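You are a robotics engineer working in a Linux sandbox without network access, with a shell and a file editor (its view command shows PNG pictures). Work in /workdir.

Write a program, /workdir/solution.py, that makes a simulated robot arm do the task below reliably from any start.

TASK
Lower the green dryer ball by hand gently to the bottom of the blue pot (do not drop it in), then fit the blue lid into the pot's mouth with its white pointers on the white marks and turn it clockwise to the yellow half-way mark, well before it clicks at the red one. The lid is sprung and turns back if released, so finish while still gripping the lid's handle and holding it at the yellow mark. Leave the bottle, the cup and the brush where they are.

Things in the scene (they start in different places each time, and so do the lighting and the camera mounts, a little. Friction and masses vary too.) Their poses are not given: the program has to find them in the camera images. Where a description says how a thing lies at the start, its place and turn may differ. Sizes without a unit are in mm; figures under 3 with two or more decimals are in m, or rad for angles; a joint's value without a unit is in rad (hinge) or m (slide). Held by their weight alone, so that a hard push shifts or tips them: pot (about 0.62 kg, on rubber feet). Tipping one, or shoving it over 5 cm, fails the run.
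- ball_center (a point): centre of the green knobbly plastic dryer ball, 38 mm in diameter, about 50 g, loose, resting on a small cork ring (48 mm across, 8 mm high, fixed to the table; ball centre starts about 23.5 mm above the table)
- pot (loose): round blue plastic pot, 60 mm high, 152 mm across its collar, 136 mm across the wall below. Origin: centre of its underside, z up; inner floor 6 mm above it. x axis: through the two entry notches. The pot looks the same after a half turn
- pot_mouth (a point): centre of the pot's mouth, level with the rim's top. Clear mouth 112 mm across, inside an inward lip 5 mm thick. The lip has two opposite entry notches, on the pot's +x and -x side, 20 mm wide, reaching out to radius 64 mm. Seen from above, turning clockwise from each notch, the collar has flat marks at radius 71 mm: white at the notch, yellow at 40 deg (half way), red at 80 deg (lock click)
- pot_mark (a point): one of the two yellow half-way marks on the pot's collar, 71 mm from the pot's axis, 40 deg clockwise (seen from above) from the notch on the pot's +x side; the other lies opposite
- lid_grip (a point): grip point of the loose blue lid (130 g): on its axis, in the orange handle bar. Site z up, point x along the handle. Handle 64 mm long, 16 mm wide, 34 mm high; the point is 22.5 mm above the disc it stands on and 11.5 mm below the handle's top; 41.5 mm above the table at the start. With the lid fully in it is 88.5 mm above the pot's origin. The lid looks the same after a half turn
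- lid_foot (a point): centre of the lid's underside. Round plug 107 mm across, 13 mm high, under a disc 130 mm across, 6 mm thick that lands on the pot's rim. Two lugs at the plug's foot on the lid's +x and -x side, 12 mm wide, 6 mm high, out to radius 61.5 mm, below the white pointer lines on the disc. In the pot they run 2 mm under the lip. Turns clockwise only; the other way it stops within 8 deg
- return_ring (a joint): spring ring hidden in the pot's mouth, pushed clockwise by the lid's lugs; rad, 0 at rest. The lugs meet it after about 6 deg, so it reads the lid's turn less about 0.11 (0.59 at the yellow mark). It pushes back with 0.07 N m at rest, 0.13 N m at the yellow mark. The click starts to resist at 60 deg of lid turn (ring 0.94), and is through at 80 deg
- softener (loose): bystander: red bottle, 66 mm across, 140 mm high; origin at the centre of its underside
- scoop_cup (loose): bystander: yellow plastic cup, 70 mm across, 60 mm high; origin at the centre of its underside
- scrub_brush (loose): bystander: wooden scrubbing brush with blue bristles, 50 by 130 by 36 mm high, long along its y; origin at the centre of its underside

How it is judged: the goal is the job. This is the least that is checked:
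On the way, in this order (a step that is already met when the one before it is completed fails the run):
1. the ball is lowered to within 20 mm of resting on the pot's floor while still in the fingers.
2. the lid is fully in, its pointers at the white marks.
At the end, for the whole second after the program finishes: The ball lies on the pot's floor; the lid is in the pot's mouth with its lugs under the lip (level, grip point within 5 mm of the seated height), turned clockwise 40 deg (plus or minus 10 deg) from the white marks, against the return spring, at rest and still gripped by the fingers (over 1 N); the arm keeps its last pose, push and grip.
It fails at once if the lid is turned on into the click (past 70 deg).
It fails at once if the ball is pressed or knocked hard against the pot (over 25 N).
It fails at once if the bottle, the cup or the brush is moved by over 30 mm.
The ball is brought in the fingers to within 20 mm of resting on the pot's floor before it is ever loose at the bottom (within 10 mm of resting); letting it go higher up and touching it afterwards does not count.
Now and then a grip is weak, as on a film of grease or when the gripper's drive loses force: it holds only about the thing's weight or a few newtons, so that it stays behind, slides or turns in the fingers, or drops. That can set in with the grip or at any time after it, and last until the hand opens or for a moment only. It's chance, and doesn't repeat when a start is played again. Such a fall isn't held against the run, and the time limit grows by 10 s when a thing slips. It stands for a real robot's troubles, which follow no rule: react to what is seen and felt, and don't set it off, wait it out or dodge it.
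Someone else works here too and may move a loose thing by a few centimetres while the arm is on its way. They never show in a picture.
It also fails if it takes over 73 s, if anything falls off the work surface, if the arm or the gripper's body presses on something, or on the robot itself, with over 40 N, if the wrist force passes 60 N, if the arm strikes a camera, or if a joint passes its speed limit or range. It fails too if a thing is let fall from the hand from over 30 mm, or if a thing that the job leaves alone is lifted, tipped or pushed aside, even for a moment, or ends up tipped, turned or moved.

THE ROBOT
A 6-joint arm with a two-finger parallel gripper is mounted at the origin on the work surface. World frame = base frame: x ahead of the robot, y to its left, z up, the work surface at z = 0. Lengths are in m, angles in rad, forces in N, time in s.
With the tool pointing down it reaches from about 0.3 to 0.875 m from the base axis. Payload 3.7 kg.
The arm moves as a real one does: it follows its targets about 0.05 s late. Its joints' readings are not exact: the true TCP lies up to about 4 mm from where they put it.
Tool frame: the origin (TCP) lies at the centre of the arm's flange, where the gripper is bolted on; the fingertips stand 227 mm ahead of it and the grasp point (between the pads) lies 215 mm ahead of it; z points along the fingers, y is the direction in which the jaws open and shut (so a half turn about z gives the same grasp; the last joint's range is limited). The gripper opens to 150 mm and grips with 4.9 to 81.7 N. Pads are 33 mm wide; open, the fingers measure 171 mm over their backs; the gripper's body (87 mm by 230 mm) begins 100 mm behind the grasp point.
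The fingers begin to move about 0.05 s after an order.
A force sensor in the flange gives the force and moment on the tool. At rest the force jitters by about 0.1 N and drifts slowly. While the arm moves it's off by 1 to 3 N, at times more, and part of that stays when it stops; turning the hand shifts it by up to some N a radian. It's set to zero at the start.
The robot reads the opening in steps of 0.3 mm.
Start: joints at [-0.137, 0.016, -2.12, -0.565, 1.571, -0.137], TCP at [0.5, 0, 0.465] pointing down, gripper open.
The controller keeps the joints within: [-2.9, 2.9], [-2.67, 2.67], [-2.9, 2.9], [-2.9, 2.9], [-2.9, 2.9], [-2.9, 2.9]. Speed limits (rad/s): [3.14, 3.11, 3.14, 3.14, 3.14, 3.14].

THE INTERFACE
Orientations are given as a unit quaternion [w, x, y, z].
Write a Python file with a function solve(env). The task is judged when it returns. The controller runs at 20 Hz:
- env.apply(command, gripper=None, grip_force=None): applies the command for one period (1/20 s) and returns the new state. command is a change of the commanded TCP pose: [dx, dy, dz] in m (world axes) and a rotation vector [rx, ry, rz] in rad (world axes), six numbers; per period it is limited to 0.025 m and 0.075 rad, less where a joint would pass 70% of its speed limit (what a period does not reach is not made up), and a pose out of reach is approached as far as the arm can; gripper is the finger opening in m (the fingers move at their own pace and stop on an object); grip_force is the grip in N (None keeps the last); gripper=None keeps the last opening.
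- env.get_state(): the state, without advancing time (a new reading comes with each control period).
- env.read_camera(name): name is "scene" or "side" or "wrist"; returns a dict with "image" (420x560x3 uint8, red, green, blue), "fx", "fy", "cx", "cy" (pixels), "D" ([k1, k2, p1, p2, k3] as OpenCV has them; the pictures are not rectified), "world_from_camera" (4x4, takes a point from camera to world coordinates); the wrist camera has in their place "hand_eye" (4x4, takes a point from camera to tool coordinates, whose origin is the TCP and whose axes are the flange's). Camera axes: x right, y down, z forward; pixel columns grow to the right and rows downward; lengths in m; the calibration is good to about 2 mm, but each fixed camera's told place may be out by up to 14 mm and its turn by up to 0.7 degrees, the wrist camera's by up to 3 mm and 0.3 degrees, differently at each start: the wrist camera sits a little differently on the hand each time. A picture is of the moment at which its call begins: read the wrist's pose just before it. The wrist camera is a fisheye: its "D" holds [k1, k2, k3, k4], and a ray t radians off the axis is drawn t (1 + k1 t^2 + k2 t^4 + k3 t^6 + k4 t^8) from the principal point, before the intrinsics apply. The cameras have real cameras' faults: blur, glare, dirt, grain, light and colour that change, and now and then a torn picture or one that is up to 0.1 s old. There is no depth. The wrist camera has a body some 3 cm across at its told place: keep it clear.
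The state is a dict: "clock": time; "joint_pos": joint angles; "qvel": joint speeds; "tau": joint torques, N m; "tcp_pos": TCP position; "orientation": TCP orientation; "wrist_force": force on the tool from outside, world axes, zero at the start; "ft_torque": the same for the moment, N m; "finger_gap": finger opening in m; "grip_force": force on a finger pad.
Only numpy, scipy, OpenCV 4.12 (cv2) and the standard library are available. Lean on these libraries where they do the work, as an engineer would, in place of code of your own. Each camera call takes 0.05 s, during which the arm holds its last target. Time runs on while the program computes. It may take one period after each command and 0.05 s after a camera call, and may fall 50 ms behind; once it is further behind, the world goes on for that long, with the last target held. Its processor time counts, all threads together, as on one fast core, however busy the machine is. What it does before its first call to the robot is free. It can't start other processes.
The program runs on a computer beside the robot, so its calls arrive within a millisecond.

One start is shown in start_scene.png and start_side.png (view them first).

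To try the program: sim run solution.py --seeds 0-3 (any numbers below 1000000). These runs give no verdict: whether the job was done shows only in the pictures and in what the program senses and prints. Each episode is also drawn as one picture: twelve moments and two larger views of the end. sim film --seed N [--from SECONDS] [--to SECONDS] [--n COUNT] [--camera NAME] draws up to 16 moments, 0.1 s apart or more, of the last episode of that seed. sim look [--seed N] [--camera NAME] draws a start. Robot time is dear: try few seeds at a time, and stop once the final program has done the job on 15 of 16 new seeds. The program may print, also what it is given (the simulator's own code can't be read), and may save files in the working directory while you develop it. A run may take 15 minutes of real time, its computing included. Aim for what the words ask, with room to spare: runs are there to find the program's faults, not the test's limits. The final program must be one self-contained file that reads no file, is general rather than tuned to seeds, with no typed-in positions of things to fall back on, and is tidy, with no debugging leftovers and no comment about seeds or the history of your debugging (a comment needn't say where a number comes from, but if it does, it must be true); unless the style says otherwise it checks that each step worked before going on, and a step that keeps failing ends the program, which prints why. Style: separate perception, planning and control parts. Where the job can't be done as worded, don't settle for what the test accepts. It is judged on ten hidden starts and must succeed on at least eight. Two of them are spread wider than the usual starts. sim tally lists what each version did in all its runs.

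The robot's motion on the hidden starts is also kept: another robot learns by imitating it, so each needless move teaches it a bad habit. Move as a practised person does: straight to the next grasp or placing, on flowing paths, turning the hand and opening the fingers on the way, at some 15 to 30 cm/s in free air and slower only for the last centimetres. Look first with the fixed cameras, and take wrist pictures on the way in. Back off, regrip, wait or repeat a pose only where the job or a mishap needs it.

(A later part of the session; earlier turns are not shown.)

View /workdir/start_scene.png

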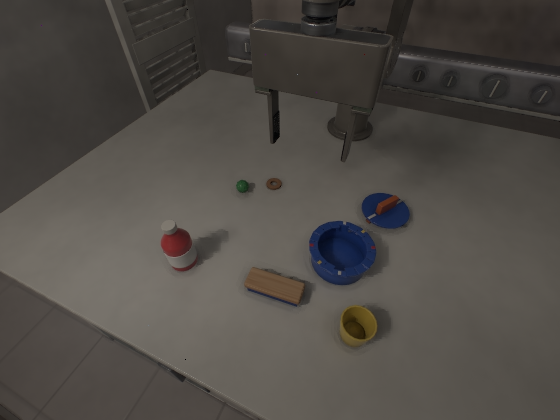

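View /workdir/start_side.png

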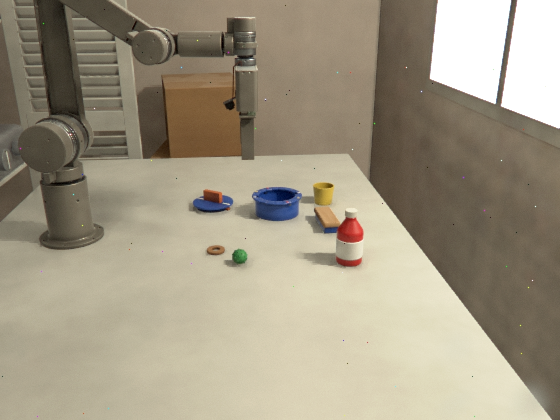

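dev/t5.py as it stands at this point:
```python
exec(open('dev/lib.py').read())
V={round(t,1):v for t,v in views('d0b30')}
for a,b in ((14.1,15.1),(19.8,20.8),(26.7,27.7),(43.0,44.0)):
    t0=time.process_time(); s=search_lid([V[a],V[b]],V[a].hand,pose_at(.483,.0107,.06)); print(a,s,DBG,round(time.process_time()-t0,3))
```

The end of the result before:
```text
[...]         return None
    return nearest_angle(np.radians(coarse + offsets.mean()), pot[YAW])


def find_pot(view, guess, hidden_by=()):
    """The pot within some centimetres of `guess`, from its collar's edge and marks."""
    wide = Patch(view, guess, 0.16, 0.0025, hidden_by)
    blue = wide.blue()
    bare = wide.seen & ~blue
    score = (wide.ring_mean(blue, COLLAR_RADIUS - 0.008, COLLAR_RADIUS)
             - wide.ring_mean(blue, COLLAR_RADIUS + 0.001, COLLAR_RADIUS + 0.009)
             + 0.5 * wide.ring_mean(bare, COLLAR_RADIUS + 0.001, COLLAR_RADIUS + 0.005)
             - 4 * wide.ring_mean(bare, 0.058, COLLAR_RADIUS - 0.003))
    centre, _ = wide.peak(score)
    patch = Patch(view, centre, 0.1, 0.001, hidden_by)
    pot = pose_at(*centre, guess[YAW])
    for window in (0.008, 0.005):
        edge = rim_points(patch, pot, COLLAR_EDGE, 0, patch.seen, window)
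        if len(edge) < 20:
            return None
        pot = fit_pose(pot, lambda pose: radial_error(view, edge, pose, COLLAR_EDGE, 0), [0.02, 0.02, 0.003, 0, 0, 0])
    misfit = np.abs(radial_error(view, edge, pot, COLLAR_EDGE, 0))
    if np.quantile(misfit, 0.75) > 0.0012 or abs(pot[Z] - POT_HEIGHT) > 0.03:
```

```bash
cd /workdir; cat dev/p0_head.py dev/p1_perc.py | tail -n +420; python3 -c "
exec(open('dev/lib.py').read())
for h in ('b4339','015fa','dbdb9','b56a2'):
    L=load(h);t=0;o=[]
    for e in L:
        c=e[4]['clock'] if e[0]=='a' else e[2]['clock']+.05
        if c-t>0.055:o.append((round(c,2),round(c-t-.05,3)))
        t=c
    print(h,o)"
```

```bash
cd /workdir; cat dev/p3_ctrl.py dev/p4_job.py
```

```text
    if np.quantile(misfit, 0.75) > 0.0012 or abs(pot[Z] - POT_HEIGHT) > 0.03:
        return None
    yaw = pot_yaw(patch, pot)
    return Sighting(pot, False) if yaw is None else Sighting(pose_at(*pot[:3], yaw), True)


def handle_outline(patch):
    """Outline cells of the largest orange spot with blue round it."""
    orange = patch.warm(-0.2, 0.75, 0.04).astype(np.uint8)
    orange = cv2.morphologyEx(orange, cv2.MORPH_OPEN, np.ones((3, 3), np.uint8))
    blue, spots = patch.blue(), []
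    for contour in cv2.findContours(orange, cv2.RETR_EXTERNAL, cv2.CHAIN_APPROX_NONE)[0]:
        if 4e-4 < cv2.contourArea(contour) * patch.pitch ** 2 < 5e-3:
            band = cv2.drawContours(np.zeros_like(orange), [contour], 0, 1, round(0.016 / patch.pitch))
            around = (band > orange) & patch.seen
            if blue[around].sum() > 0.35 * around.sum():
                spots.append(contour)
    return max(spots, key=cv2.contourArea)[:, 0] if spots else None


def handle_spot(patch, outline):
    """The middle of the handle's outline, on the patch's plane, and the direction of its length."""
    centre, (width, length), degrees = cv2.minAreaRect(outline)
    return patch.points(np.array(centre)), np.radians(degrees + 90 * (length > width))


def outside_hull(points, corners):
    """Signed distances of 2-D points from the convex hull of `corners`."""
    hull = corners[cv2.convexHull(corners.astype(np.float32), returnPoints=False)[:, 0]]
    sides = np.roll(hull, -1, 0) - hull
    normals = np.column_stack([sides[:, 1], -sides[:, 0]]) / np.linalg.norm(sides, axis=1, keepdims=True)
    return (points @ normals.T - (hull * normals).sum(1)).max(1)


def handle_error(view, points, lid):
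    """Misfit of the orange outline. The handle's sides may mirror the blue disc, so the outline
    may lie anywhere between that of its top face and that of the whole bar."""
    z = lid[Z] + HANDLE_TOP
    corners, points = view.onto_plane(handle_solid(lid), z)[:, :2], view.onto_plane(points, z)[:, :2]
    return np.maximum(outside_hull(points, corners), 0) + np.minimum(outside_hull(points, corners[1::2]), 0)


def face_grid(pose, xs, ys, z):
    return transform(frame(pose), np.stack(np.broadcast_arrays(xs[:, None], ys, z), -1))


def pointer_points(patch, lid):
    """Points on the middle of the white pointer lines."""
    along = np.outer([1, -1], np.arange(0.040, 0.061, 0.002)).ravel()
    across = np.arange(-0.010, 0.0101, 0.0005)
    rows = face_grid(lid, along, across, DISC_TOP)
    shade = patch.sample(patch.g, rows)
    shade -= np.maximum(shade[:, :2].mean(1), shade[:, -2:].mean(1))[:, None]
    usable = patch.seen & ~patch.cover([handle_solid(lid)])
    good = (patch.sample(usable, rows).min(1) > 0.99) & (shade.max(1) > 15)
    weights = np.maximum(shade[good] - 0.4 * shade[good].max(1, keepdims=True), 0)
    middles = weights @ across / weights.sum(1)
    return transform(frame(lid), np.column_stack([along[good], middles, np.full(len(middles), DISC_TOP)]))


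def step_point(patch, layer, lid, x, z, reach):
    """The point near (x, 0, z) of the lid at which `layer` rises most steeply along its x axis."""
    along = x + np.arange(-reach, reach, 0.0005)
    profile = patch.sample(layer, face_grid(lid, along, np.linspace(-0.0015, 0.0015, 4), z)).mean(1)
    rise = profile[6:] - profile[:-6]
    if rise.max() < 15:
        return np.empty((0, 3))
    weights = np.maximum(rise - 0.6 * rise.max(), 0) * (np.abs(np.arange(len(rise)) - rise.argmax()) < 7)
    return transform(frame(lid), np.array([[weights @ along[3:-3] / weights.sum(), 0, z]]))


def fit_lid(patch, lid, pot, other_errors, spread):
    """Fit the lid to its disc's edge and its pointers, and to whatever `other_errors` measures."""
    view, off_pot = patch.view, patch.seen & ~patch.cover([pot_solid(pot)], 0.005)

    def errors(pose):
        return np.concatenate([radial_error(view, edge, pose, DISC_RADIUS, DISC_TOP),
                               view.onto_face(pointers, pose, DISC_TOP)[:, Y], other_errors(pose)])
    start = lid
    for window in (0.010, 0.006):
        edge, pointers = rim_points(patch, lid, DISC_RADIUS, DISC_TOP, off_pot, window), pointer_points(patch, lid)
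        if len(pointers) < 4:
            return None
        lid = fit_pose(start, errors, spread, lid)
    free=lid.copy()
    if tilt_of(lid) < LEVEL:
        lid = fit_pose(pose_at(*start[:4]), errors, [*spread[:4], 0, 0], lid)
    global DBG; DBG=(len(edge),len(pointers),free[4:],np.quantile(np.abs(errors(lid)), 0.75),other_errors(lid)[:2]*1e3)
    return Sighting(lid, len(edge) >= 40) if np.quantile(np.abs(errors(lid)), 0.75) < 0.0012 else None


def find_lid(view, guess, pot):
    """The loose lid within some centimetres of `guess`, located first by its handle."""
    patch = Patch(view, raised(guess, DISC_TOP), 0.14, 0.001)
    outline = handle_outline(patch)
    if outline is None:
        return None
    open_view = cv2.erode(patch.seen.astype(np.uint8), np.ones((3, 3), np.uint8)) > 0
    handle = patch.points(outline[open_view[outline[:, 1], outline[:, 0]]][::3].astype(float))
    if len(handle) < 12:
        return None
    spot, yaw = handle_spot(patch, outline)
    lid = pose_at(*view.onto_plane(spot, guess[Z] + 0.005)[:2], guess[Z], nearest_angle(yaw, guess[YAW]))
    lid = fit_pose(lid, lambda pose: handle_error(view, handle, pose), [0.01, 0.01, 0, 0.3, 0, 0])
    return fit_lid(patch, lid, pot, lambda pose: 0.5 * handle_error(view, handle, pose),
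                   [0.01, 0.01, 0.005, 0.1, 0.04, 0.04])


class LidMatch:
    """Scores trial poses of the lid by the colours found on and beside its handle, pointers and edge."""

    UNKNOWN = 0.75

    def __init__(self, patch, outline, pot):
        def soft(layer, typical):
            return cv2.GaussianBlur(np.clip(2.5 * layer / np.median(layer[typical]) - 0.4, 0, 1), (0, 0), 1.0)
        bar = cv2.fillPoly(np.zeros(patch.seen.shape, np.uint8), [outline], 1) > 0
        blue = soft((patch.b - np.maximum(patch.r, patch.g)) / patch.total, patch.blue())
        orange = soft((patch.r - patch.b) / patch.total, bar)
        beyond = np.where(patch.cover([pot_solid(pot)]), self.UNKNOWN, 1 - blue)
        both = np.array([1, -1])
        angles = np.radians(np.outer(both, np.arange(15, 170, 10)).ravel())
        lines = np.outer(both, np.linspace(0.0385, 0.0625, 7)).ravel()
        bar_ends, bar_sides = box(both * 0.034, (-0.005, 0, 0.005), [0]), box(np.linspace(-0.028, 0.028, 5), both * 0.01, [0])
        rim = circle(DISC_RADIUS + 0.002, 0, angles)
        # Points, and the colour that should show there. Points just outside a wall also have its normals
        # and the heights of its top and foot, because the foot bounds a wall that faces the camera.
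        probes = [
            (box((-0.0305, -0.029, -0.015, 0, 0.015, 0.029, 0.0305), (-0.006, 0, 0.006), [HANDLE_TOP]), orange, None),
            (np.vstack([bar_ends, bar_sides]), 1 - orange,
             (np.vstack([bar_ends * [1, 0, 0], bar_sides * [0, 1, 0]]), HANDLE_TOP, DISC_TOP)),
            (box(lines, both * 0.001, [DISC_TOP]), 1 - blue, None),
            (box(lines, both * 0.0055, [DISC_TOP]), blue + orange, None),
            (circle(DISC_RADIUS - 0.002, DISC_TOP, angles), blue + orange, None),
            (rim, beyond, (rim, DISC_TOP, DISC_TOP - DISC_THICKNESS))]
        self.patch = patch
        self.probes = [(points, np.where(patch.seen, np.minimum(layer, 1), self.UNKNOWN).astype(np.float32), wall)
                       for points, layer, wall in probes]

    def scores(self, turns, origins):
        eyes = np.einsum("nji,nj->ni", turns, self.patch.view.eye - origins)
        total = 0
        for points, layer, wall in self.probes:
            placed = np.repeat(points[None], len(origins), 0)
            if wall:
                normals, top, foot = wall
                placed[..., Z] = np.where(eyes @ normals.T > (points * normals).sum(1), foot, top)
            total += self.patch.sample(layer, placed @ turns.transpose(0, 2, 1) + origins[:, None]).mean(1)
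        return total / len(self.probes)


def search_lid(views, place, pot):
    """The pose of a lid that has fallen near `place` and may lie at any height and slant, from wrist
    pictures taken some centimetres apart."""
    matches, across_rays = [], []
    for view in views:
        patch = Patch(view, (place[X], place[Y], POT_HEIGHT), 0.18, 0.001)
        outline = handle_outline(patch)
        if outline is not None:
            spot, yaw = handle_spot(patch, outline)
            ray = (spot - view.eye) / np.linalg.norm(spot - view.eye)
            matches.append(LidMatch(patch, outline, pot))
            across_rays.append((np.eye(3) - np.outer(ray, ray), view.eye))
    if len(matches) < 2:
        return None
    rough_top = np.linalg.lstsq(np.vstack([across for across, _ in across_rays]),
                                np.concatenate([across @ eye for across, eye in across_rays]), rcond=None)[0]

    def frames(trials):
        turns = (Rotation.from_rotvec(np.column_stack([*trials[4:], 0 * trials[0]]))
                 * Rotation.from_euler("z", yaw + trials[YAW])).as_matrix()
        return turns, rough_top + trials[:3].T - HANDLE_TOP * turns[:, :, Z]

    def cost(trials):
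        placed = frames(trials)
        return 0.02 * np.hypot(*trials[4:]) - np.mean([match.scores(*placed) for match in matches], axis=0)
    results = []
    for lean in (0.15, 0.5, 1.0):
        reach = np.array([0.015, 0.015, 0.03, 0.15 + 0.3 * lean, lean, lean])
        results.append(differential_evolution(
            cost, np.column_stack([-reach, reach]), strategy="rand1bin", popsize=12, maxiter=130, tol=2e-3,
            mutation=(0.4, 0.7), recombination=0.95, polish=False, vectorized=True, updating="deferred", rng=0))
    best = min(results, key=lambda result: result.fun)
    global DBG; DBG=[round(float(r.fun),3) for r in results]
    if best.fun > -0.82:
        return None
    turns, origins = frames(best.x[:, None])
    return pose_of(np.block([[turns[0], origins.T], [np.zeros(3), 1]]), yaw)


def find_held_lid(view, held, pot):
    """The lid's pose in the hand, near `held`. The inner end of the front pointer and the far end
    of the handle show how it has slid even when the pot hides its edge."""
    lid = compose(view.hand, held)
    patch = Patch(view, raised(lid, DISC_TOP), 0.1, 0.001)
    pointer_end = step_point(patch, patch.g, lid, POINTER_START + 0.003, DISC_TOP, 0.009)
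    handle_end = step_point(patch, patch.r - patch.b, lid, -HANDLE_HALF_X + 0.002, HANDLE_TOP, 0.016)

    def end_errors(pose):
        return 2 * np.concatenate([view.onto_face(pointer_end, pose, DISC_TOP)[:, X] - POINTER_START,
                                   view.onto_face(handle_end, pose, HANDLE_TOP)[:, X] + HANDLE_HALF_X])
    sighting = fit_lid(patch, lid, pot, end_errors, [0.004, 0.004, 0.008, 0.05, 0.015, 0.015])
    if sighting is None or not (sighting.complete or len(pointer_end) and len(handle_end)):
        return None
    return Sighting(relative(sighting.pose, view.hand), sighting.complete)


def lies_flat(lid):
    return abs(lid[Z] - LID_HEIGHT) < 0.009 and tilt_of(lid) < 0.12


class Track:
    """Where a thing is believed to be. A jump counts only once a second picture confirms it,
    because a picture may be torn or old."""

    def __init__(self, pose, seen_at=-np.inf):
        self.pose, self.seen_at, self.doubt = pose, seen_at, None

    @staticmethod
    def _agree(a, b):
        return flat_distance(a, b) < 0.008 and abs(nearest_angle(a[YAW] - b[YAW], 0)) < 0.1

    def update(self, pose, clock):
        first = self.seen_at == -np.inf
        if first or self._agree(pose, self.pose) or (self.doubt is not None and self._agree(pose, self.doubt)):
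            self.pose, self.seen_at, self.doubt = pose, clock, None
        else:
            self.doubt = pose


class Scene:
    """What is known of the things on the table, kept up to date from pictures."""

    def __init__(self, views):
        survey = Survey(views)
        ball, lid = survey.ball(), survey.lid()
        pot = None if lid is None else survey.pot(lid)
        missing = [name for name, pose in (("ball", ball), ("lid", lid), ("pot", pot)) if pose is None]
        if missing:
            raise Mishap("no camera shows the " + " or the ".join(missing))
        self.ball, self.lid, self.pot = Track(ball), Track(lid), Track(pot)
        self.bystanders = survey.bystanders(lid)
        self.ball_on_ring, self.lid_on_table = False, True
        self.marks_seen_at = -np.inf
        self.held, self.held_is_sure = np.zeros(6), False

    def obstacles(self, *names):
        """The bystanders and the named things as upright cylinders (x, y, radius, height)."""
        lid = self.lid.pose
        things = {"pot": [(*self.pot.pose[:2], COLLAR_RADIUS, POT_HEIGHT)],
                  "lid": [(*lid[:2], DISC_RADIUS, lid[Z] + DISC_TOP + DISC_RADIUS * tilt_of(lid)),
                          (*lid[:2], HANDLE_HALF_X, lid[Z] + HANDLE_TOP)]}
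        return self.bystanders + [cylinder for name in names for cylinder in things[name]]

    def in_pot(self, pose):
        return flat_distance(pose, self.pot.pose) < MOUTH_RADIUS

    def see_ball(self, view):
        ball = find_ball(view, self.ball.pose)
        log('%.2f ball' % view.clock, ball)
        if ball is not None:
            self.ball.update(ball, view.clock)
            self.ball_on_ring = on_cork_ring(view, ball)

    def see_pot(self, view, hidden_by=()):
        if view.slant(self.pot.pose) > (0.6 if hidden_by else 0.9):
            return
        sighting = find_pot(view, self.pot.pose, hidden_by)
        log('%.2f pot' % view.clock, sighting)
        if sighting is not None:
            good_view = view.steady and not hidden_by and view.slant(self.pot.pose) < 0.55
            height = (sighting.pose if good_view else self.pot.pose)[Z]
            self.pot.update(pose_at(*sighting.pose[:2], height, sighting.pose[YAW]), view.clock)
            if sighting.complete and self.pot.doubt is None:
                self.marks_seen_at = view.clock

    def see_lid(self, view):
        if view.slant(self.lid.pose) > 0.9:
            return
        sighting = find_lid(view, self.lid.pose, self.pot.pose)
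        log('%.2f lid' % view.clock, sighting)
        if sighting is not None:
            self.lid.update(pose_at(*sighting.pose[:2], LID_HEIGHT, sighting.pose[YAW]), view.clock)

    def see_held_lid(self, view):
        """Update the lid's pose in the hand. Without its edge in view only a clear change counts."""
        sighting = find_held_lid(view, self.held, self.pot.pose)
        log('%.2f held' % view.clock, sighting)
        if sighting is None:
            return
        held = sighting.pose if tilt_of(sighting.pose) > LEVEL else pose_at(*sighting.pose[:4])
        change = np.linalg.norm(held[:3] - self.held[:3])
        if sighting.complete and self.held_is_sure and change < 0.0015:
            self.held = (self.held + held) / 2
        elif sighting.complete or change > 0.004:
            self.held = held
            self.held_is_sure |= sighting.complete


b4339 [(0.29, 0.092), (5.39, 0.05), (5.79, 0.05), (6.14, 0.05)]
015fa [(0.28, 0.083), (6.73, 0.05)]
dbdb9 [(0.29, 0.092), (6.24, 0.05), (7.14, 0.05)]
b56a2 [(0.28, 0.083), (5.18, 0.05), (5.88, 0.05), (6.18, 0.05)]
```

```text
# ======================================================================== control

ARRIVED, TOUCHED, DIVERTED = "arrived", "touched", "diverted"
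TOUCH_FORCE, COLLISION_FORCE, PRESS_GAIN = 4.0, 16.0, 3e-5


class Arm:
    """The robot in terms of the hand's pose, with a short memory of what it sensed."""

    def __init__(self, env):
        self.env = env
        self.poses, self.forces = deque(maxlen=3), deque(maxlen=8)
        self._note(env.get_state())
        self.target = self.pose.copy()
        self.opening = self.gap
        self.squeeze = None
        self.free_force = 0.0

    def _note(self, state):
        tool = np.eye(4)
        tool[:3, :3] = Rotation.from_quat(state["orientation"], scalar_first=True).as_matrix()
        tool[:3, 3] = state["tcp_pos"]
        self.pose = pose_of(tool @ TOOL_FROM_HAND, self.poses[-1][YAW] if self.poses else 0.0)
        self.clock, self.gap, self.grip = state["clock"], state["finger_gap"], state["grip_force"]
        self.force = np.array(state["wrist_force"])
        self.poses.append(self.pose)
        self.forces.append(self.force)

    def step(self, pose=None):
        """Command a pose for one period, as far as the limits on a step allow."""
        old = frame(self.target) @ np.linalg.inv(TOOL_FROM_HAND)
        pose = self.target if pose is None else np.array(pose)
        while True:
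            new = frame(pose) @ np.linalg.inv(TOOL_FROM_HAND)
            move, turn = new[:3, 3] - old[:3, 3], Rotation.from_matrix(new[:3, :3] @ old[:3, :3].T).as_rotvec()
            joint_step = np.linalg.norm(move) / min(np.linalg.norm(new[:2, 3]), 0.45) + np.linalg.norm(turn)
            excess = max(np.linalg.norm(move) / 0.024, np.linalg.norm(turn) / 0.073, joint_step / 0.1)
            if excess <= 1:
                break
            pose = self.target + (pose - self.target) / (1.01 * excess)
        self.target = pose
        self._note(self.env.apply(np.concatenate([move, turn]), gripper=self.opening, grip_force=self.squeeze))

    def wait(self, seconds):
        for _ in range(round(seconds / PERIOD)):
            self.step()
        self._resync()

    def _resync(self):
        """If the arm stands well off its target, the controller has cut a step short: adopt where it is."""
        error = self.pose - self.target
        still = np.abs(self.pose - self.poses[0]).max() < 0.0005
        if still and (np.linalg.norm(error[:3]) > 0.005 or np.linalg.norm(error[3:]) > 0.02):
            log('RESYNC', error)
            self.target = self.pose.copy()

    def look(self, camera="wrist"):
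        state = self.env.get_state()
        if state["clock"] > self.clock:
            self._note(state)
        steady = np.linalg.norm(self.poses[0][:3] - self.pose[:3]) < 0.002
        view = View(self.env.read_camera(camera), self.pose, self.gap, self.clock, steady)
        self._note(self.env.get_state())
        return view

    def follow(self, path, watch=None, check=None, feel=False, press=None):
        """Travel a path and say how that ended.

        `watch` is given wrist pictures, more often towards the end, and returns False to break off.
        `check` is called every period and may raise a Mishap. With `feel`, the slow last part is
        taken without pictures and ends when the load touches down. With `press`, the height gives
        a little so as to bear down with that force.
        """
        since_look, sink, feeling = 1, 0.0, False
        while not path.done:
            if feel and not feeling and path.remaining < path.slow_length:
                feeling, self.free_force = True, np.median([force[Z] for force in self.forces][-3:])
            since_look += 1
            looking = (watch is not None and not feeling and path.remaining > 0.006
                       and since_look >= np.interp(path.remaining, [0.08, 0.25], [3, 6]))
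            # The arm holds its target during a picture, so half of that period's travel is sent ahead.
            if press is not None:
                sink = np.clip(sink + PRESS_GAIN * (self.free_force + press - self.force[Z]), -0.003, 0.003)
            self.step(raised(path.ahead(1.5 * PERIOD if looking else PERIOD), -sink))
            path.time += PERIOD
            if feeling and self.force[Z] - self.free_force > TOUCH_FORCE:
                self._ease_off()
                return TOUCHED
            if np.linalg.norm(self.force - np.median(self.forces, axis=0)) > COLLISION_FORCE:
                self.step(self.poses[0])
                raise Mishap("the hand ran into something")
            try:
                if looking:
                    since_look = 0
                    path.time += PERIOD
                    if not watch(self.look()):
                        self._brake(path)
                        return DIVERTED
                if check:
                    check()
            except Mishap:
                self._brake(path)
                raise
        return ARRIVED

    def _brake(self, path):
        for share in (0.6, 0.3, 0.1):
            path.time += share * PERIOD
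            self.step(path.ahead(0))

    def _ease_off(self):
        """Take the target back up to where the hand was stopped."""
        self.step(raised(self.target, self.pose[Z] - self.target[Z]))

    def close(self, squeeze):
        """Close the fingers until they stop."""
        self.opening, self.squeeze = 0.0, squeeze
        for count in range(30):
            before = self.gap
            self.step()
            if self.grip > 0.8 * squeeze or (count > 2 and before - self.gap < 0.0005):
                break
        self._resync()

    def release(self, opening):
        """Open the fingers, and return once they are well on their way."""
        wanted = min(self.gap + 0.008, opening - 0.002)
        self.opening = opening
        for _ in range(20):
            if self.gap > wanted:
                break
            self.step()


# ======================================================================== the job

def log(*a):
    print(*[str(x).replace('Sighting(pose=array(','').replace('complete=','') for x in a])


TRIES, TIME_ALLOWED = 7, 70.0
BALL_OPENING, BALL_SQUEEZE, BALL_GAPS = 0.068, 7.0, (0.028, 0.046)
LID_OPENING, LID_SQUEEZE, LID_GAPS, LID_PRESS = 0.056, 40.0, (0.012, 0.019), 10.0
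IN_POT_OPENING = 0.052
BALL_LOAD = (BALL_RADIUS, BALL_HEIGHT + 0.002)
REACH = (0.27, 0.875)
HOVER = PLUG_HEIGHT + 0.005


class Job:
    def __init__(self, env):
        self.arm = Arm(env)
        self.scene = None
        self.lid_home = None

    def run(self):
        self.attempt("find the things", self.survey, lambda: self.arm.wait(0.2))
        self.attempt("lower the ball into the pot", self.put_ball_in, self.recover_ball)
        self.attempt("fit and turn the lid", self.fit_lid, self.recover_lid)

    def attempt(self, name, step, recover):
        for count in range(TRIES):
            try:
                if count:
                    recover()
                return step()
            except Mishap as mishap:
                print(f"{self.arm.clock:.1f} s: {mishap}")
                if count == TRIES - 1 or self.arm.clock > TIME_ALLOWED:
                    raise Mishap(f"could not {name}: {mishap}") from None

    # ---------------------------------------------------------------- shared moves

    def all_views(self):
        return [self.arm.look(name) for name in ("scene", "side", "wrist")]

    def survey(self):
        views = self.all_views()
        self.scene = Scene(views)
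        self.scene.see_pot(views[-1])
        self.scene.see_lid(views[-1])

    def travel(self, goal, first, drop, obstacles, watch=None, load=None, check=None,
               slow=(0.012, 0.08), slack=0.006, feel=False):
        """Go by way of `first` and an arch to `goal()`, which may change with each picture."""
        arm = self.arm
        if flat_distance(first, goal()) < slack and first[Z] == arm.target[Z]:
            drop = np.clip(first[Z] - goal()[Z], 0.001, drop)
        for _ in range(TRIES):
            path = Path(*plan_path(arm.target, first, goal(), drop, max(arm.opening, 0.04), obstacles, load), *slow)

            def steer(view):
                watch(view)
                return path.retarget(goal(), slack)
            outcome = arm.follow(path, watch and steer, check, feel)
            if outcome != DIVERTED:
                return outcome
            log('%.2f DIVERTED' % arm.clock)
            first = backed(arm.target, max(goal()[Z] + drop - arm.target[Z], 0))
        raise Mishap("the goal keeps shifting")

    def move(self, goal, speed=SPEED, check=None, feel=False):
        path = Path(np.linspace(self.arm.target, goal, 41), None, np.inf, speed)
        return self.arm.follow(path, None, check, feel)

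    def way_out(self):
        """The first pose on the empty hand's way: clear of the pot if it is inside, else where it is."""
        hand = self.arm.target
        return backed(hand, max(POT_HEIGHT + TIP_DEPTH + 0.01 - hand[Z], 0) * self.scene.in_pot(hand))

    def rise_and_survey(self):
        """Lift the hand out of the cameras' way and look over the whole table."""
        self.move(self.way_out())
        self.move(pose_at(*self.arm.target[:2], max(self.arm.target[Z], 0.19), self.arm.target[YAW]))
        return Survey(self.all_views())

    @staticmethod
    def require_in_reach(pose, name):
        if not REACH[0] < np.hypot(pose[X], pose[Y]) < REACH[1]:
            raise Mishap(f"the {name} is out of reach")

    def require_recent(self, track, name):
        if self.arm.clock - track.seen_at > 0.9 or track.doubt is not None:
            raise Mishap(f"the {name} is not where it was last seen")

    # ---------------------------------------------------------------- the ball

    def put_ball_in(self):
        self.take_ball()
        self.lower_ball()

    def take_ball(self):
        arm, scene = self.arm, self.scene
        yaw = arm.target[YAW]
        inside = scene.in_pot(scene.ball.pose)
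        arm.opening = IN_POT_OPENING if inside else BALL_OPENING

        def grasp():
            nonlocal yaw
            point = raised(scene.ball.pose, 0.0015)
            pose = (plan_grasp_in_pot(point, scene.pot.pose, yaw) if inside
                    else roomy_pose(point, yaw, BALL_OPENING, scene.obstacles("lid", "pot"), (0, -0.005, 0.005, -0.01, 0.01)))
            yaw = pose[YAW]
            return pose

        def watch(view):
            scene.see_ball(view)
            scene.see_pot(view)
            if scene.lid.seen_at < 0 or flat_distance(scene.lid.pose, scene.ball.pose) < 0.17:
                scene.see_lid(view)
        self.require_in_reach(scene.ball.pose, "ball")
        beside_pot = flat_distance(scene.ball.pose, scene.pot.pose) < 0.13
        self.travel(grasp, self.way_out(), 0.06 if beside_pot else 0.04, scene.obstacles("lid", "pot"), watch)
        self.require_recent(scene.ball, "ball")
        arm.close(BALL_SQUEEZE)
        log('%.2f ball gap' % arm.clock, arm.gap, arm.grip, arm.pose, scene.ball_on_ring)
        if not BALL_GAPS[0] < arm.gap < BALL_GAPS[1]:
            raise Mishap("the fingers missed the ball")

    def lower_ball(self):
        arm, scene = self.arm, self.scene
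        inside = scene.in_pot(scene.ball.pose)
        resting = arm.pose[Z] + (0 if inside else POT_FLOOR - RING_LIFT * scene.ball_on_ring)
        yaw = arm.target[YAW] if inside else plan_handle_yaw(scene.lid.pose, scene.pot.pose, arm.target[YAW])
        yaw = roomy_pose(pose_at(*scene.pot.pose[:2], resting), yaw, IN_POT_OPENING, scene.bystanders)[YAW]

        def spot():
            return pose_at(*scene.pot.pose[:2], resting - 0.0015, yaw)

        def watch(view):
            scene.see_pot(view)
            if scene.lid.seen_at < 0:
                scene.see_lid(view)

        def check():
            if arm.gap < BALL_GAPS[0] and not (scene.in_pot(arm.pose) and arm.pose[Z] < resting + 0.01 and not inside):
                raise Mishap("the ball slipped out of the fingers")
        if inside:
            outcome = self.travel(spot, raised((arm.target + spot()) / 2, 0.01), 0.03, scene.bystanders, None, BALL_LOAD, check, (0.01, 0.03), feel=True)
        else:
            first = raised(arm.target, 0.012) + sidestep(scene.ball.pose, BALL_RADIUS, scene.pot.pose)
            outcome = self.travel(spot, first, 0.066, scene.obstacles("lid", "pot"), watch, BALL_LOAD, check,
                                  (0.01, 0.03), 0.012, feel=True)
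        log('%.2f ball down' % arm.clock, outcome, arm.pose, resting, arm.force)
        if arm.pose[Z] > resting + 0.015:
            raise Mishap("the ball was stopped above the pot's floor")
        arm.wait(0.1)
        arm.release(IN_POT_OPENING + 0.004)
        scene.ball = Track(pose_at(*arm.pose[:2], POT_FLOOR + BALL_RADIUS))
        for _ in range(3):
            view = arm.look()
            scene.see_pot(view)
            scene.see_ball(view)
            if scene.ball.seen_at > 0 and scene.in_pot(scene.ball.pose):
                return
        raise Mishap("the ball does not show in the pot")

    def recover_ball(self):
        """Find the ball again, at rest. If it is still in the fingers, first put it back."""
        arm, scene = self.arm, self.scene
        if arm.opening == 0 and BALL_GAPS[0] < arm.gap < BALL_GAPS[1]:
            self.travel(lambda: pose_at(*scene.ball.pose[:3], arm.target[YAW]), raised(arm.target, 0.015), 0.04,
                        scene.obstacles("lid", "pot"), load=BALL_LOAD, slow=(0.012, 0.03), feel=True)
        arm.release(IN_POT_OPENING if scene.in_pot(arm.pose) else BALL_OPENING)
        guess, before, misses = arm.pose, None, 0
        for _ in range(30):
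            arm.wait(0.2)
            view = arm.look()
            scene.see_pot(view)
            height = POT_FLOOR + BALL_RADIUS if scene.in_pot(guess) else BALL_HEIGHT
            ball = find_ball(view, pose_at(*guess[:2], height))
            log('%.2f search' % arm.clock, ball)
            misses = misses + 1 if ball is None else 0
            if misses == 1:
                continue
            if misses:
                ball = self.rise_and_survey().ball()
                log('%.2f survey' % arm.clock, ball)
                if ball is None:
                    raise Mishap("no camera shows the ball")
            if before is not None and flat_distance(ball, before) < 0.002:
                scene.ball, scene.ball_on_ring = Track(ball, arm.clock), on_cork_ring(view, ball)
                return
            guess = before = ball
        raise Mishap("the ball does not come to rest")

    # ---------------------------------------------------------------- the lid

    def fit_lid(self):
        self.take_lid()
        taken = self.scene.held.copy()
        if not self.lid_is_seated():
            self.carry_lid(taken)
        self.insert_lid(taken)
        self.turn_lid()

    def seat(self):
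        """The pose of the lid when fully in at the white marks, turned least from the hand."""
        pot = self.scene.pot.pose
        return pose_at(*pot[:2], pot[Z] + LID_SEATED, plan_entry_yaw(pot, self.arm.target[YAW]))

    def hand_for(self, lid):
        return compose(lid, relative(np.zeros(6), self.scene.held))

    def hover(self):
        return self.hand_for(raised(self.seat(), HOVER))

    def held_lid(self):
        return compose(self.arm.pose, self.scene.held)

    def lid_load(self):
        return DISC_RADIUS, LID_HEIGHT - self.scene.held[Z]

    def lid_turn(self):
        return nearest_angle(self.scene.pot.pose[YAW] - self.held_lid()[YAW], YELLOW_TURN)

    def lid_is_seated(self):
        lid, seat = self.held_lid(), self.seat()
        return flat_distance(lid, seat) < 0.006 and lid[Z] < seat[Z] + 0.005 and tilt_of(lid) < 0.07

    def lid_has_slid(self, taken):
        change = self.scene.held - taken
        return np.linalg.norm(change[:3]) > 0.004 or tilt_of(change) > LEVEL

    def check_lid_grip(self):
        if self.arm.gap < LID_GAPS[0]:
            raise Mishap("the lid slipped out of the fingers")
        if self.arm.gap > LID_GAPS[1]:
            raise Mishap("the lid turned in the fingers")

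    def see_lid_and_pot(self, view):
        self.scene.see_held_lid(view)
        self.scene.see_pot(view, [disc_solid(compose(view.hand, self.scene.held))])

    def take_lid(self):
        arm, scene = self.arm, self.scene
        arm.opening = LID_OPENING
        self.require_in_reach(scene.lid.pose, "lid")
        # The jaws centre the handle, so any sideways offset seen in the hand is the camera's own.
        camera_offset = np.clip(scene.held[Y], -0.004, 0.004)

        def grasp():
            pose = plan_lid_grasp(scene.lid.pose, scene.pot.pose, arm.target[YAW], LID_OPENING, scene.bystanders)
            return compose(pose, pose_at(0, -camera_offset, 0))

        def watch(view):
            scene.see_pot(view)
            scene.see_lid(view)
        obstacles = scene.obstacles("lid", "pot")
        if scene.lid_on_table:
            self.travel(grasp, self.way_out(), 0.035, obstacles, watch)
            self.require_recent(scene.lid, "lid")
        elif self.travel(grasp, self.way_out(), 0.035, obstacles, slow=(0.035, 0.03), feel=True) == TOUCHED:
            self.move(backed(arm.target, 0.006), 0.08)
        arm.close(LID_SQUEEZE)
        log('%.2f lid gap' % arm.clock, arm.gap, arm.grip, arm.pose)
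        lid = relative(scene.lid.pose, arm.target)
        scene.held, scene.held_is_sure = np.array([lid[X], camera_offset, lid[Z], 0, 0, lid[5]]), False
        if not LID_GAPS[0] < arm.gap < LID_GAPS[1]:
            raise Mishap("the fingers missed the lid's handle")
        if scene.lid_on_table:
            self.lid_home = scene.lid.pose
        scene.see_held_lid(arm.look())

    def carry_lid(self, taken):
        """Bring the lid over the pot. A grip that gives way early is renewed where the lid lay."""
        arm, scene = self.arm, self.scene

        def watch(view):
            self.see_lid_and_pot(view)
            weak = self.lid_has_slid(taken) or arm.grip < 0.3 * LID_SQUEEZE
            if weak and scene.lid_on_table and flat_distance(arm.pose, scene.lid.pose) < 0.05:
                raise Mishap("the lid is sliding in the fingers")
        first = raised(arm.target, 0.015) + sidestep(scene.lid.pose, DISC_RADIUS, scene.pot.pose)
        self.travel(self.hover, first, 0.012, scene.obstacles("pot"), watch, self.lid_load(),
                    self.check_lid_grip, (0.012, 0.05), 0.008)

    def insert_lid(self, taken):
        """Lower the lid until it lands. If that is on the lip, lift it and try again, then a little to each side."""
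        arm, scene = self.arm, self.scene
        for nudge in ((0, 0), (0, 0), (0.002, 0), (-0.002, 0), (0, 0.002), (0, -0.002)):
            self.line_up()
            if self.lid_is_seated():
                aim = raised(arm.target, self.seat()[Z] - self.held_lid()[Z])
            else:
                aim = self.hand_for(compose(self.seat(), pose_at(*nudge, 0)))
            outcome = self.move(raised(aim, -0.005), 0.022, self.check_lid_grip, feel=True)
            scene.see_held_lid(arm.look())
            log('%.2f lid down' % arm.clock, outcome, self.held_lid(), self.seat(), arm.force)
            if self.lid_is_seated():
                if self.lid_has_slid(taken):
                    raise Mishap("the lid has slid in the fingers")
                return
            print(f"{arm.clock:.1f} s: the lid caught on the pot's lip")
            self.move(raised(arm.target, self.hover()[Z] - arm.target[Z]), 0.08, self.check_lid_grip)
        raise Mishap("the lid does not go in")

    def line_up(self):
        """Hold the lid just above the mouth until a picture shows it lined up, or already in."""
        arm, scene = self.arm, self.scene
        for count in range(9):
            if self.lid_is_seated():
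                return
            view = arm.look()
            self.see_lid_and_pot(view)
            self.check_lid_grip()
            if scene.held_is_sure and view.clock - scene.marks_seen_at < 0.3 and scene.pot.doubt is None:
                error = self.hover() - arm.target
                if np.hypot(error[X], error[Y]) < 0.0012 and abs(error[YAW]) < 0.02:
                    return
                if not self.lid_is_seated():
                    self.move(self.hover(), 0.1, self.check_lid_grip)
            elif count % 3 == 2 or not scene.held_is_sure:
                self.peek()
        raise Mishap("the lid cannot be lined up with the pot")

    def peek(self):
        """Draw the lid back until the wrist camera sees both the pot and the lid's edge, then return."""
        arm, scene = self.arm, self.scene
        log('%.2f PEEK' % arm.clock)
        spots = [compose(pose_at(*self.hover()[:4]), pose_at(-0.08, side, 0.03)) for side in (-0.09, 0.09)]
        spot = spots[int(np.argmax(clearance(spots, 0.04, scene.bystanders, self.lid_load())))]
        self.travel(lambda: spot, raised(arm.target, 0.015), 0.001, scene.obstacles("pot"), None, self.lid_load(),
                    self.check_lid_grip)
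        for _ in range(2):
            arm.wait(0.1)
            self.see_lid_and_pot(arm.look())
        self.travel(self.hover, arm.target, 0.012, scene.obstacles("pot"), self.see_lid_and_pot, self.lid_load(),
                    self.check_lid_grip, (0.012, 0.05), 0.008)

    def turn_by(self, angle, check=None, press=None):
        """Turn the held lid clockwise about its own axis, which lies midway between the jaws."""
        axis = compose(self.arm.target, pose_at(self.scene.held[X], 0, self.scene.held[Z]))
        hand = relative(self.arm.target, pose_at(*axis[:4]))
        poses = [compose(pose_at(*axis[:3], axis[YAW] - part), hand) for part in np.linspace(0, angle, 41)]
        self.arm.follow(Path(poses, None, np.inf, 0.2), check=check, press=press)

    def turn_lid(self):
        """Turn to the yellow mark, pressing down so that the pot's feet hold against the spring.
        If the pot creeps round all the same, make up for it."""
        arm, scene = self.arm, self.scene
        for _ in range(3):
            self.turn_by(YELLOW_TURN - self.lid_turn(), self.check_lid_grip, LID_PRESS)
            arm.wait(0.15)
            turned_at = arm.clock
            for _ in range(4):
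                self.see_lid_and_pot(arm.look())
                if scene.marks_seen_at >= turned_at:
                    break
            miss = abs(self.lid_turn() - YELLOW_TURN)
            log('%.2f turned' % arm.clock, np.degrees(self.lid_turn()), scene.pot.pose[YAW], arm.force[Z] - arm.free_force, arm.grip, self.held_lid(), self.seat())
            if not np.radians(3) < miss < np.radians(25):
                break
        self.check_lid_grip()
        if miss > np.radians(6):
            raise Mishap("the lid does not turn to the yellow mark")
        if arm.grip < 0.5 * LID_SQUEEZE:
            raise Mishap("the grip on the lid is weak")
        if not self.lid_is_seated():
            raise Mishap("the lid is not down in the pot's mouth")

    def recover_lid(self):
        """Let go of the lid where it can rest, and find it again."""
        arm, scene = self.arm, self.scene
        place = scene.lid.pose
        if arm.opening == 0:
            arm.wait(0.2)
            holding = arm.gap > LID_GAPS[0] and arm.grip > 0.3
            if holding:
                scene.see_held_lid(arm.look())
            place = self.held_lid()
            if holding and self.lid_is_seated():
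                if self.lid_turn() > 0.05:
                    self.turn_by(-self.lid_turn())
                arm.release(LID_OPENING)
                scene.lid, scene.lid_on_table = Track(self.seat(), arm.clock), False
                return
            if holding and np.linalg.norm((place - scene.lid.pose)[:3]) > 0.008:
                place = self.put_lid_back()
        arm.release(LID_OPENING)
        self.find_lid_again(place)

    def put_lid_back(self):
        arm, scene = self.arm, self.scene
        place = pose_at(*self.lid_home[:2], LID_HEIGHT, arm.target[YAW])
        first = raised(arm.target, 0.015 * (flat_distance(place, arm.target) > 0.05))
        self.travel(lambda: self.hand_for(raised(place, -0.004)), first, 0.02, scene.obstacles("pot"), None,
                    self.lid_load(), self.check_lid_grip, (0.025, 0.03), feel=True)
        return place

    def find_lid_again(self, place):
        """One picture does for a lid that lies flat on the table. Otherwise it takes several viewpoints."""
        arm, scene = self.arm, self.scene
        arm.wait(0.2)
        views = [arm.look()]
        flat = find_lid(views[0], pose_at(*place[:2], LID_HEIGHT, place[YAW]), scene.pot.pose)
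        log('%.2f flat' % arm.clock, flat)
        lid = flat.pose if flat is not None and flat.complete and lies_flat(flat.pose) else None
        for count in range(3):
            if lid is not None:
                break
            if count:
                rough = self.rise_and_survey().lid()
                place, views = place if rough is None else rough, []
            above = pose_at(*place[:2], max(arm.target[Z], 0.15), arm.target[YAW])
            for side in (-0.04, 0.04):
                spot = compose(above, pose_at(-0.035, side, 0))
                self.travel(lambda: spot, raised(arm.target, 0.6 * (above[Z] - arm.target[Z])), 0.001, scene.obstacles("pot"))
                arm.wait(0.15)
                views.append(arm.look())
            lid = search_lid(views[-2:], place, scene.pot.pose)
            log('%.2f search' % arm.clock, lid, DBG)
        if lid is None:
            raise Mishap("no camera shows how the lid lies")
        scene.lid_on_table = lies_flat(lid)
        scene.lid = Track(pose_at(*lid[:2], LID_HEIGHT, lid[YAW]) if scene.lid_on_table else lid, arm.clock)


def solve(env):
    try:
        Job(env).run()
        print("Done: the ball is in the pot and the lid is held at the yellow mark.")
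    except Mishap as mishap:
        print(f"Stopped: {mishap}.")
```

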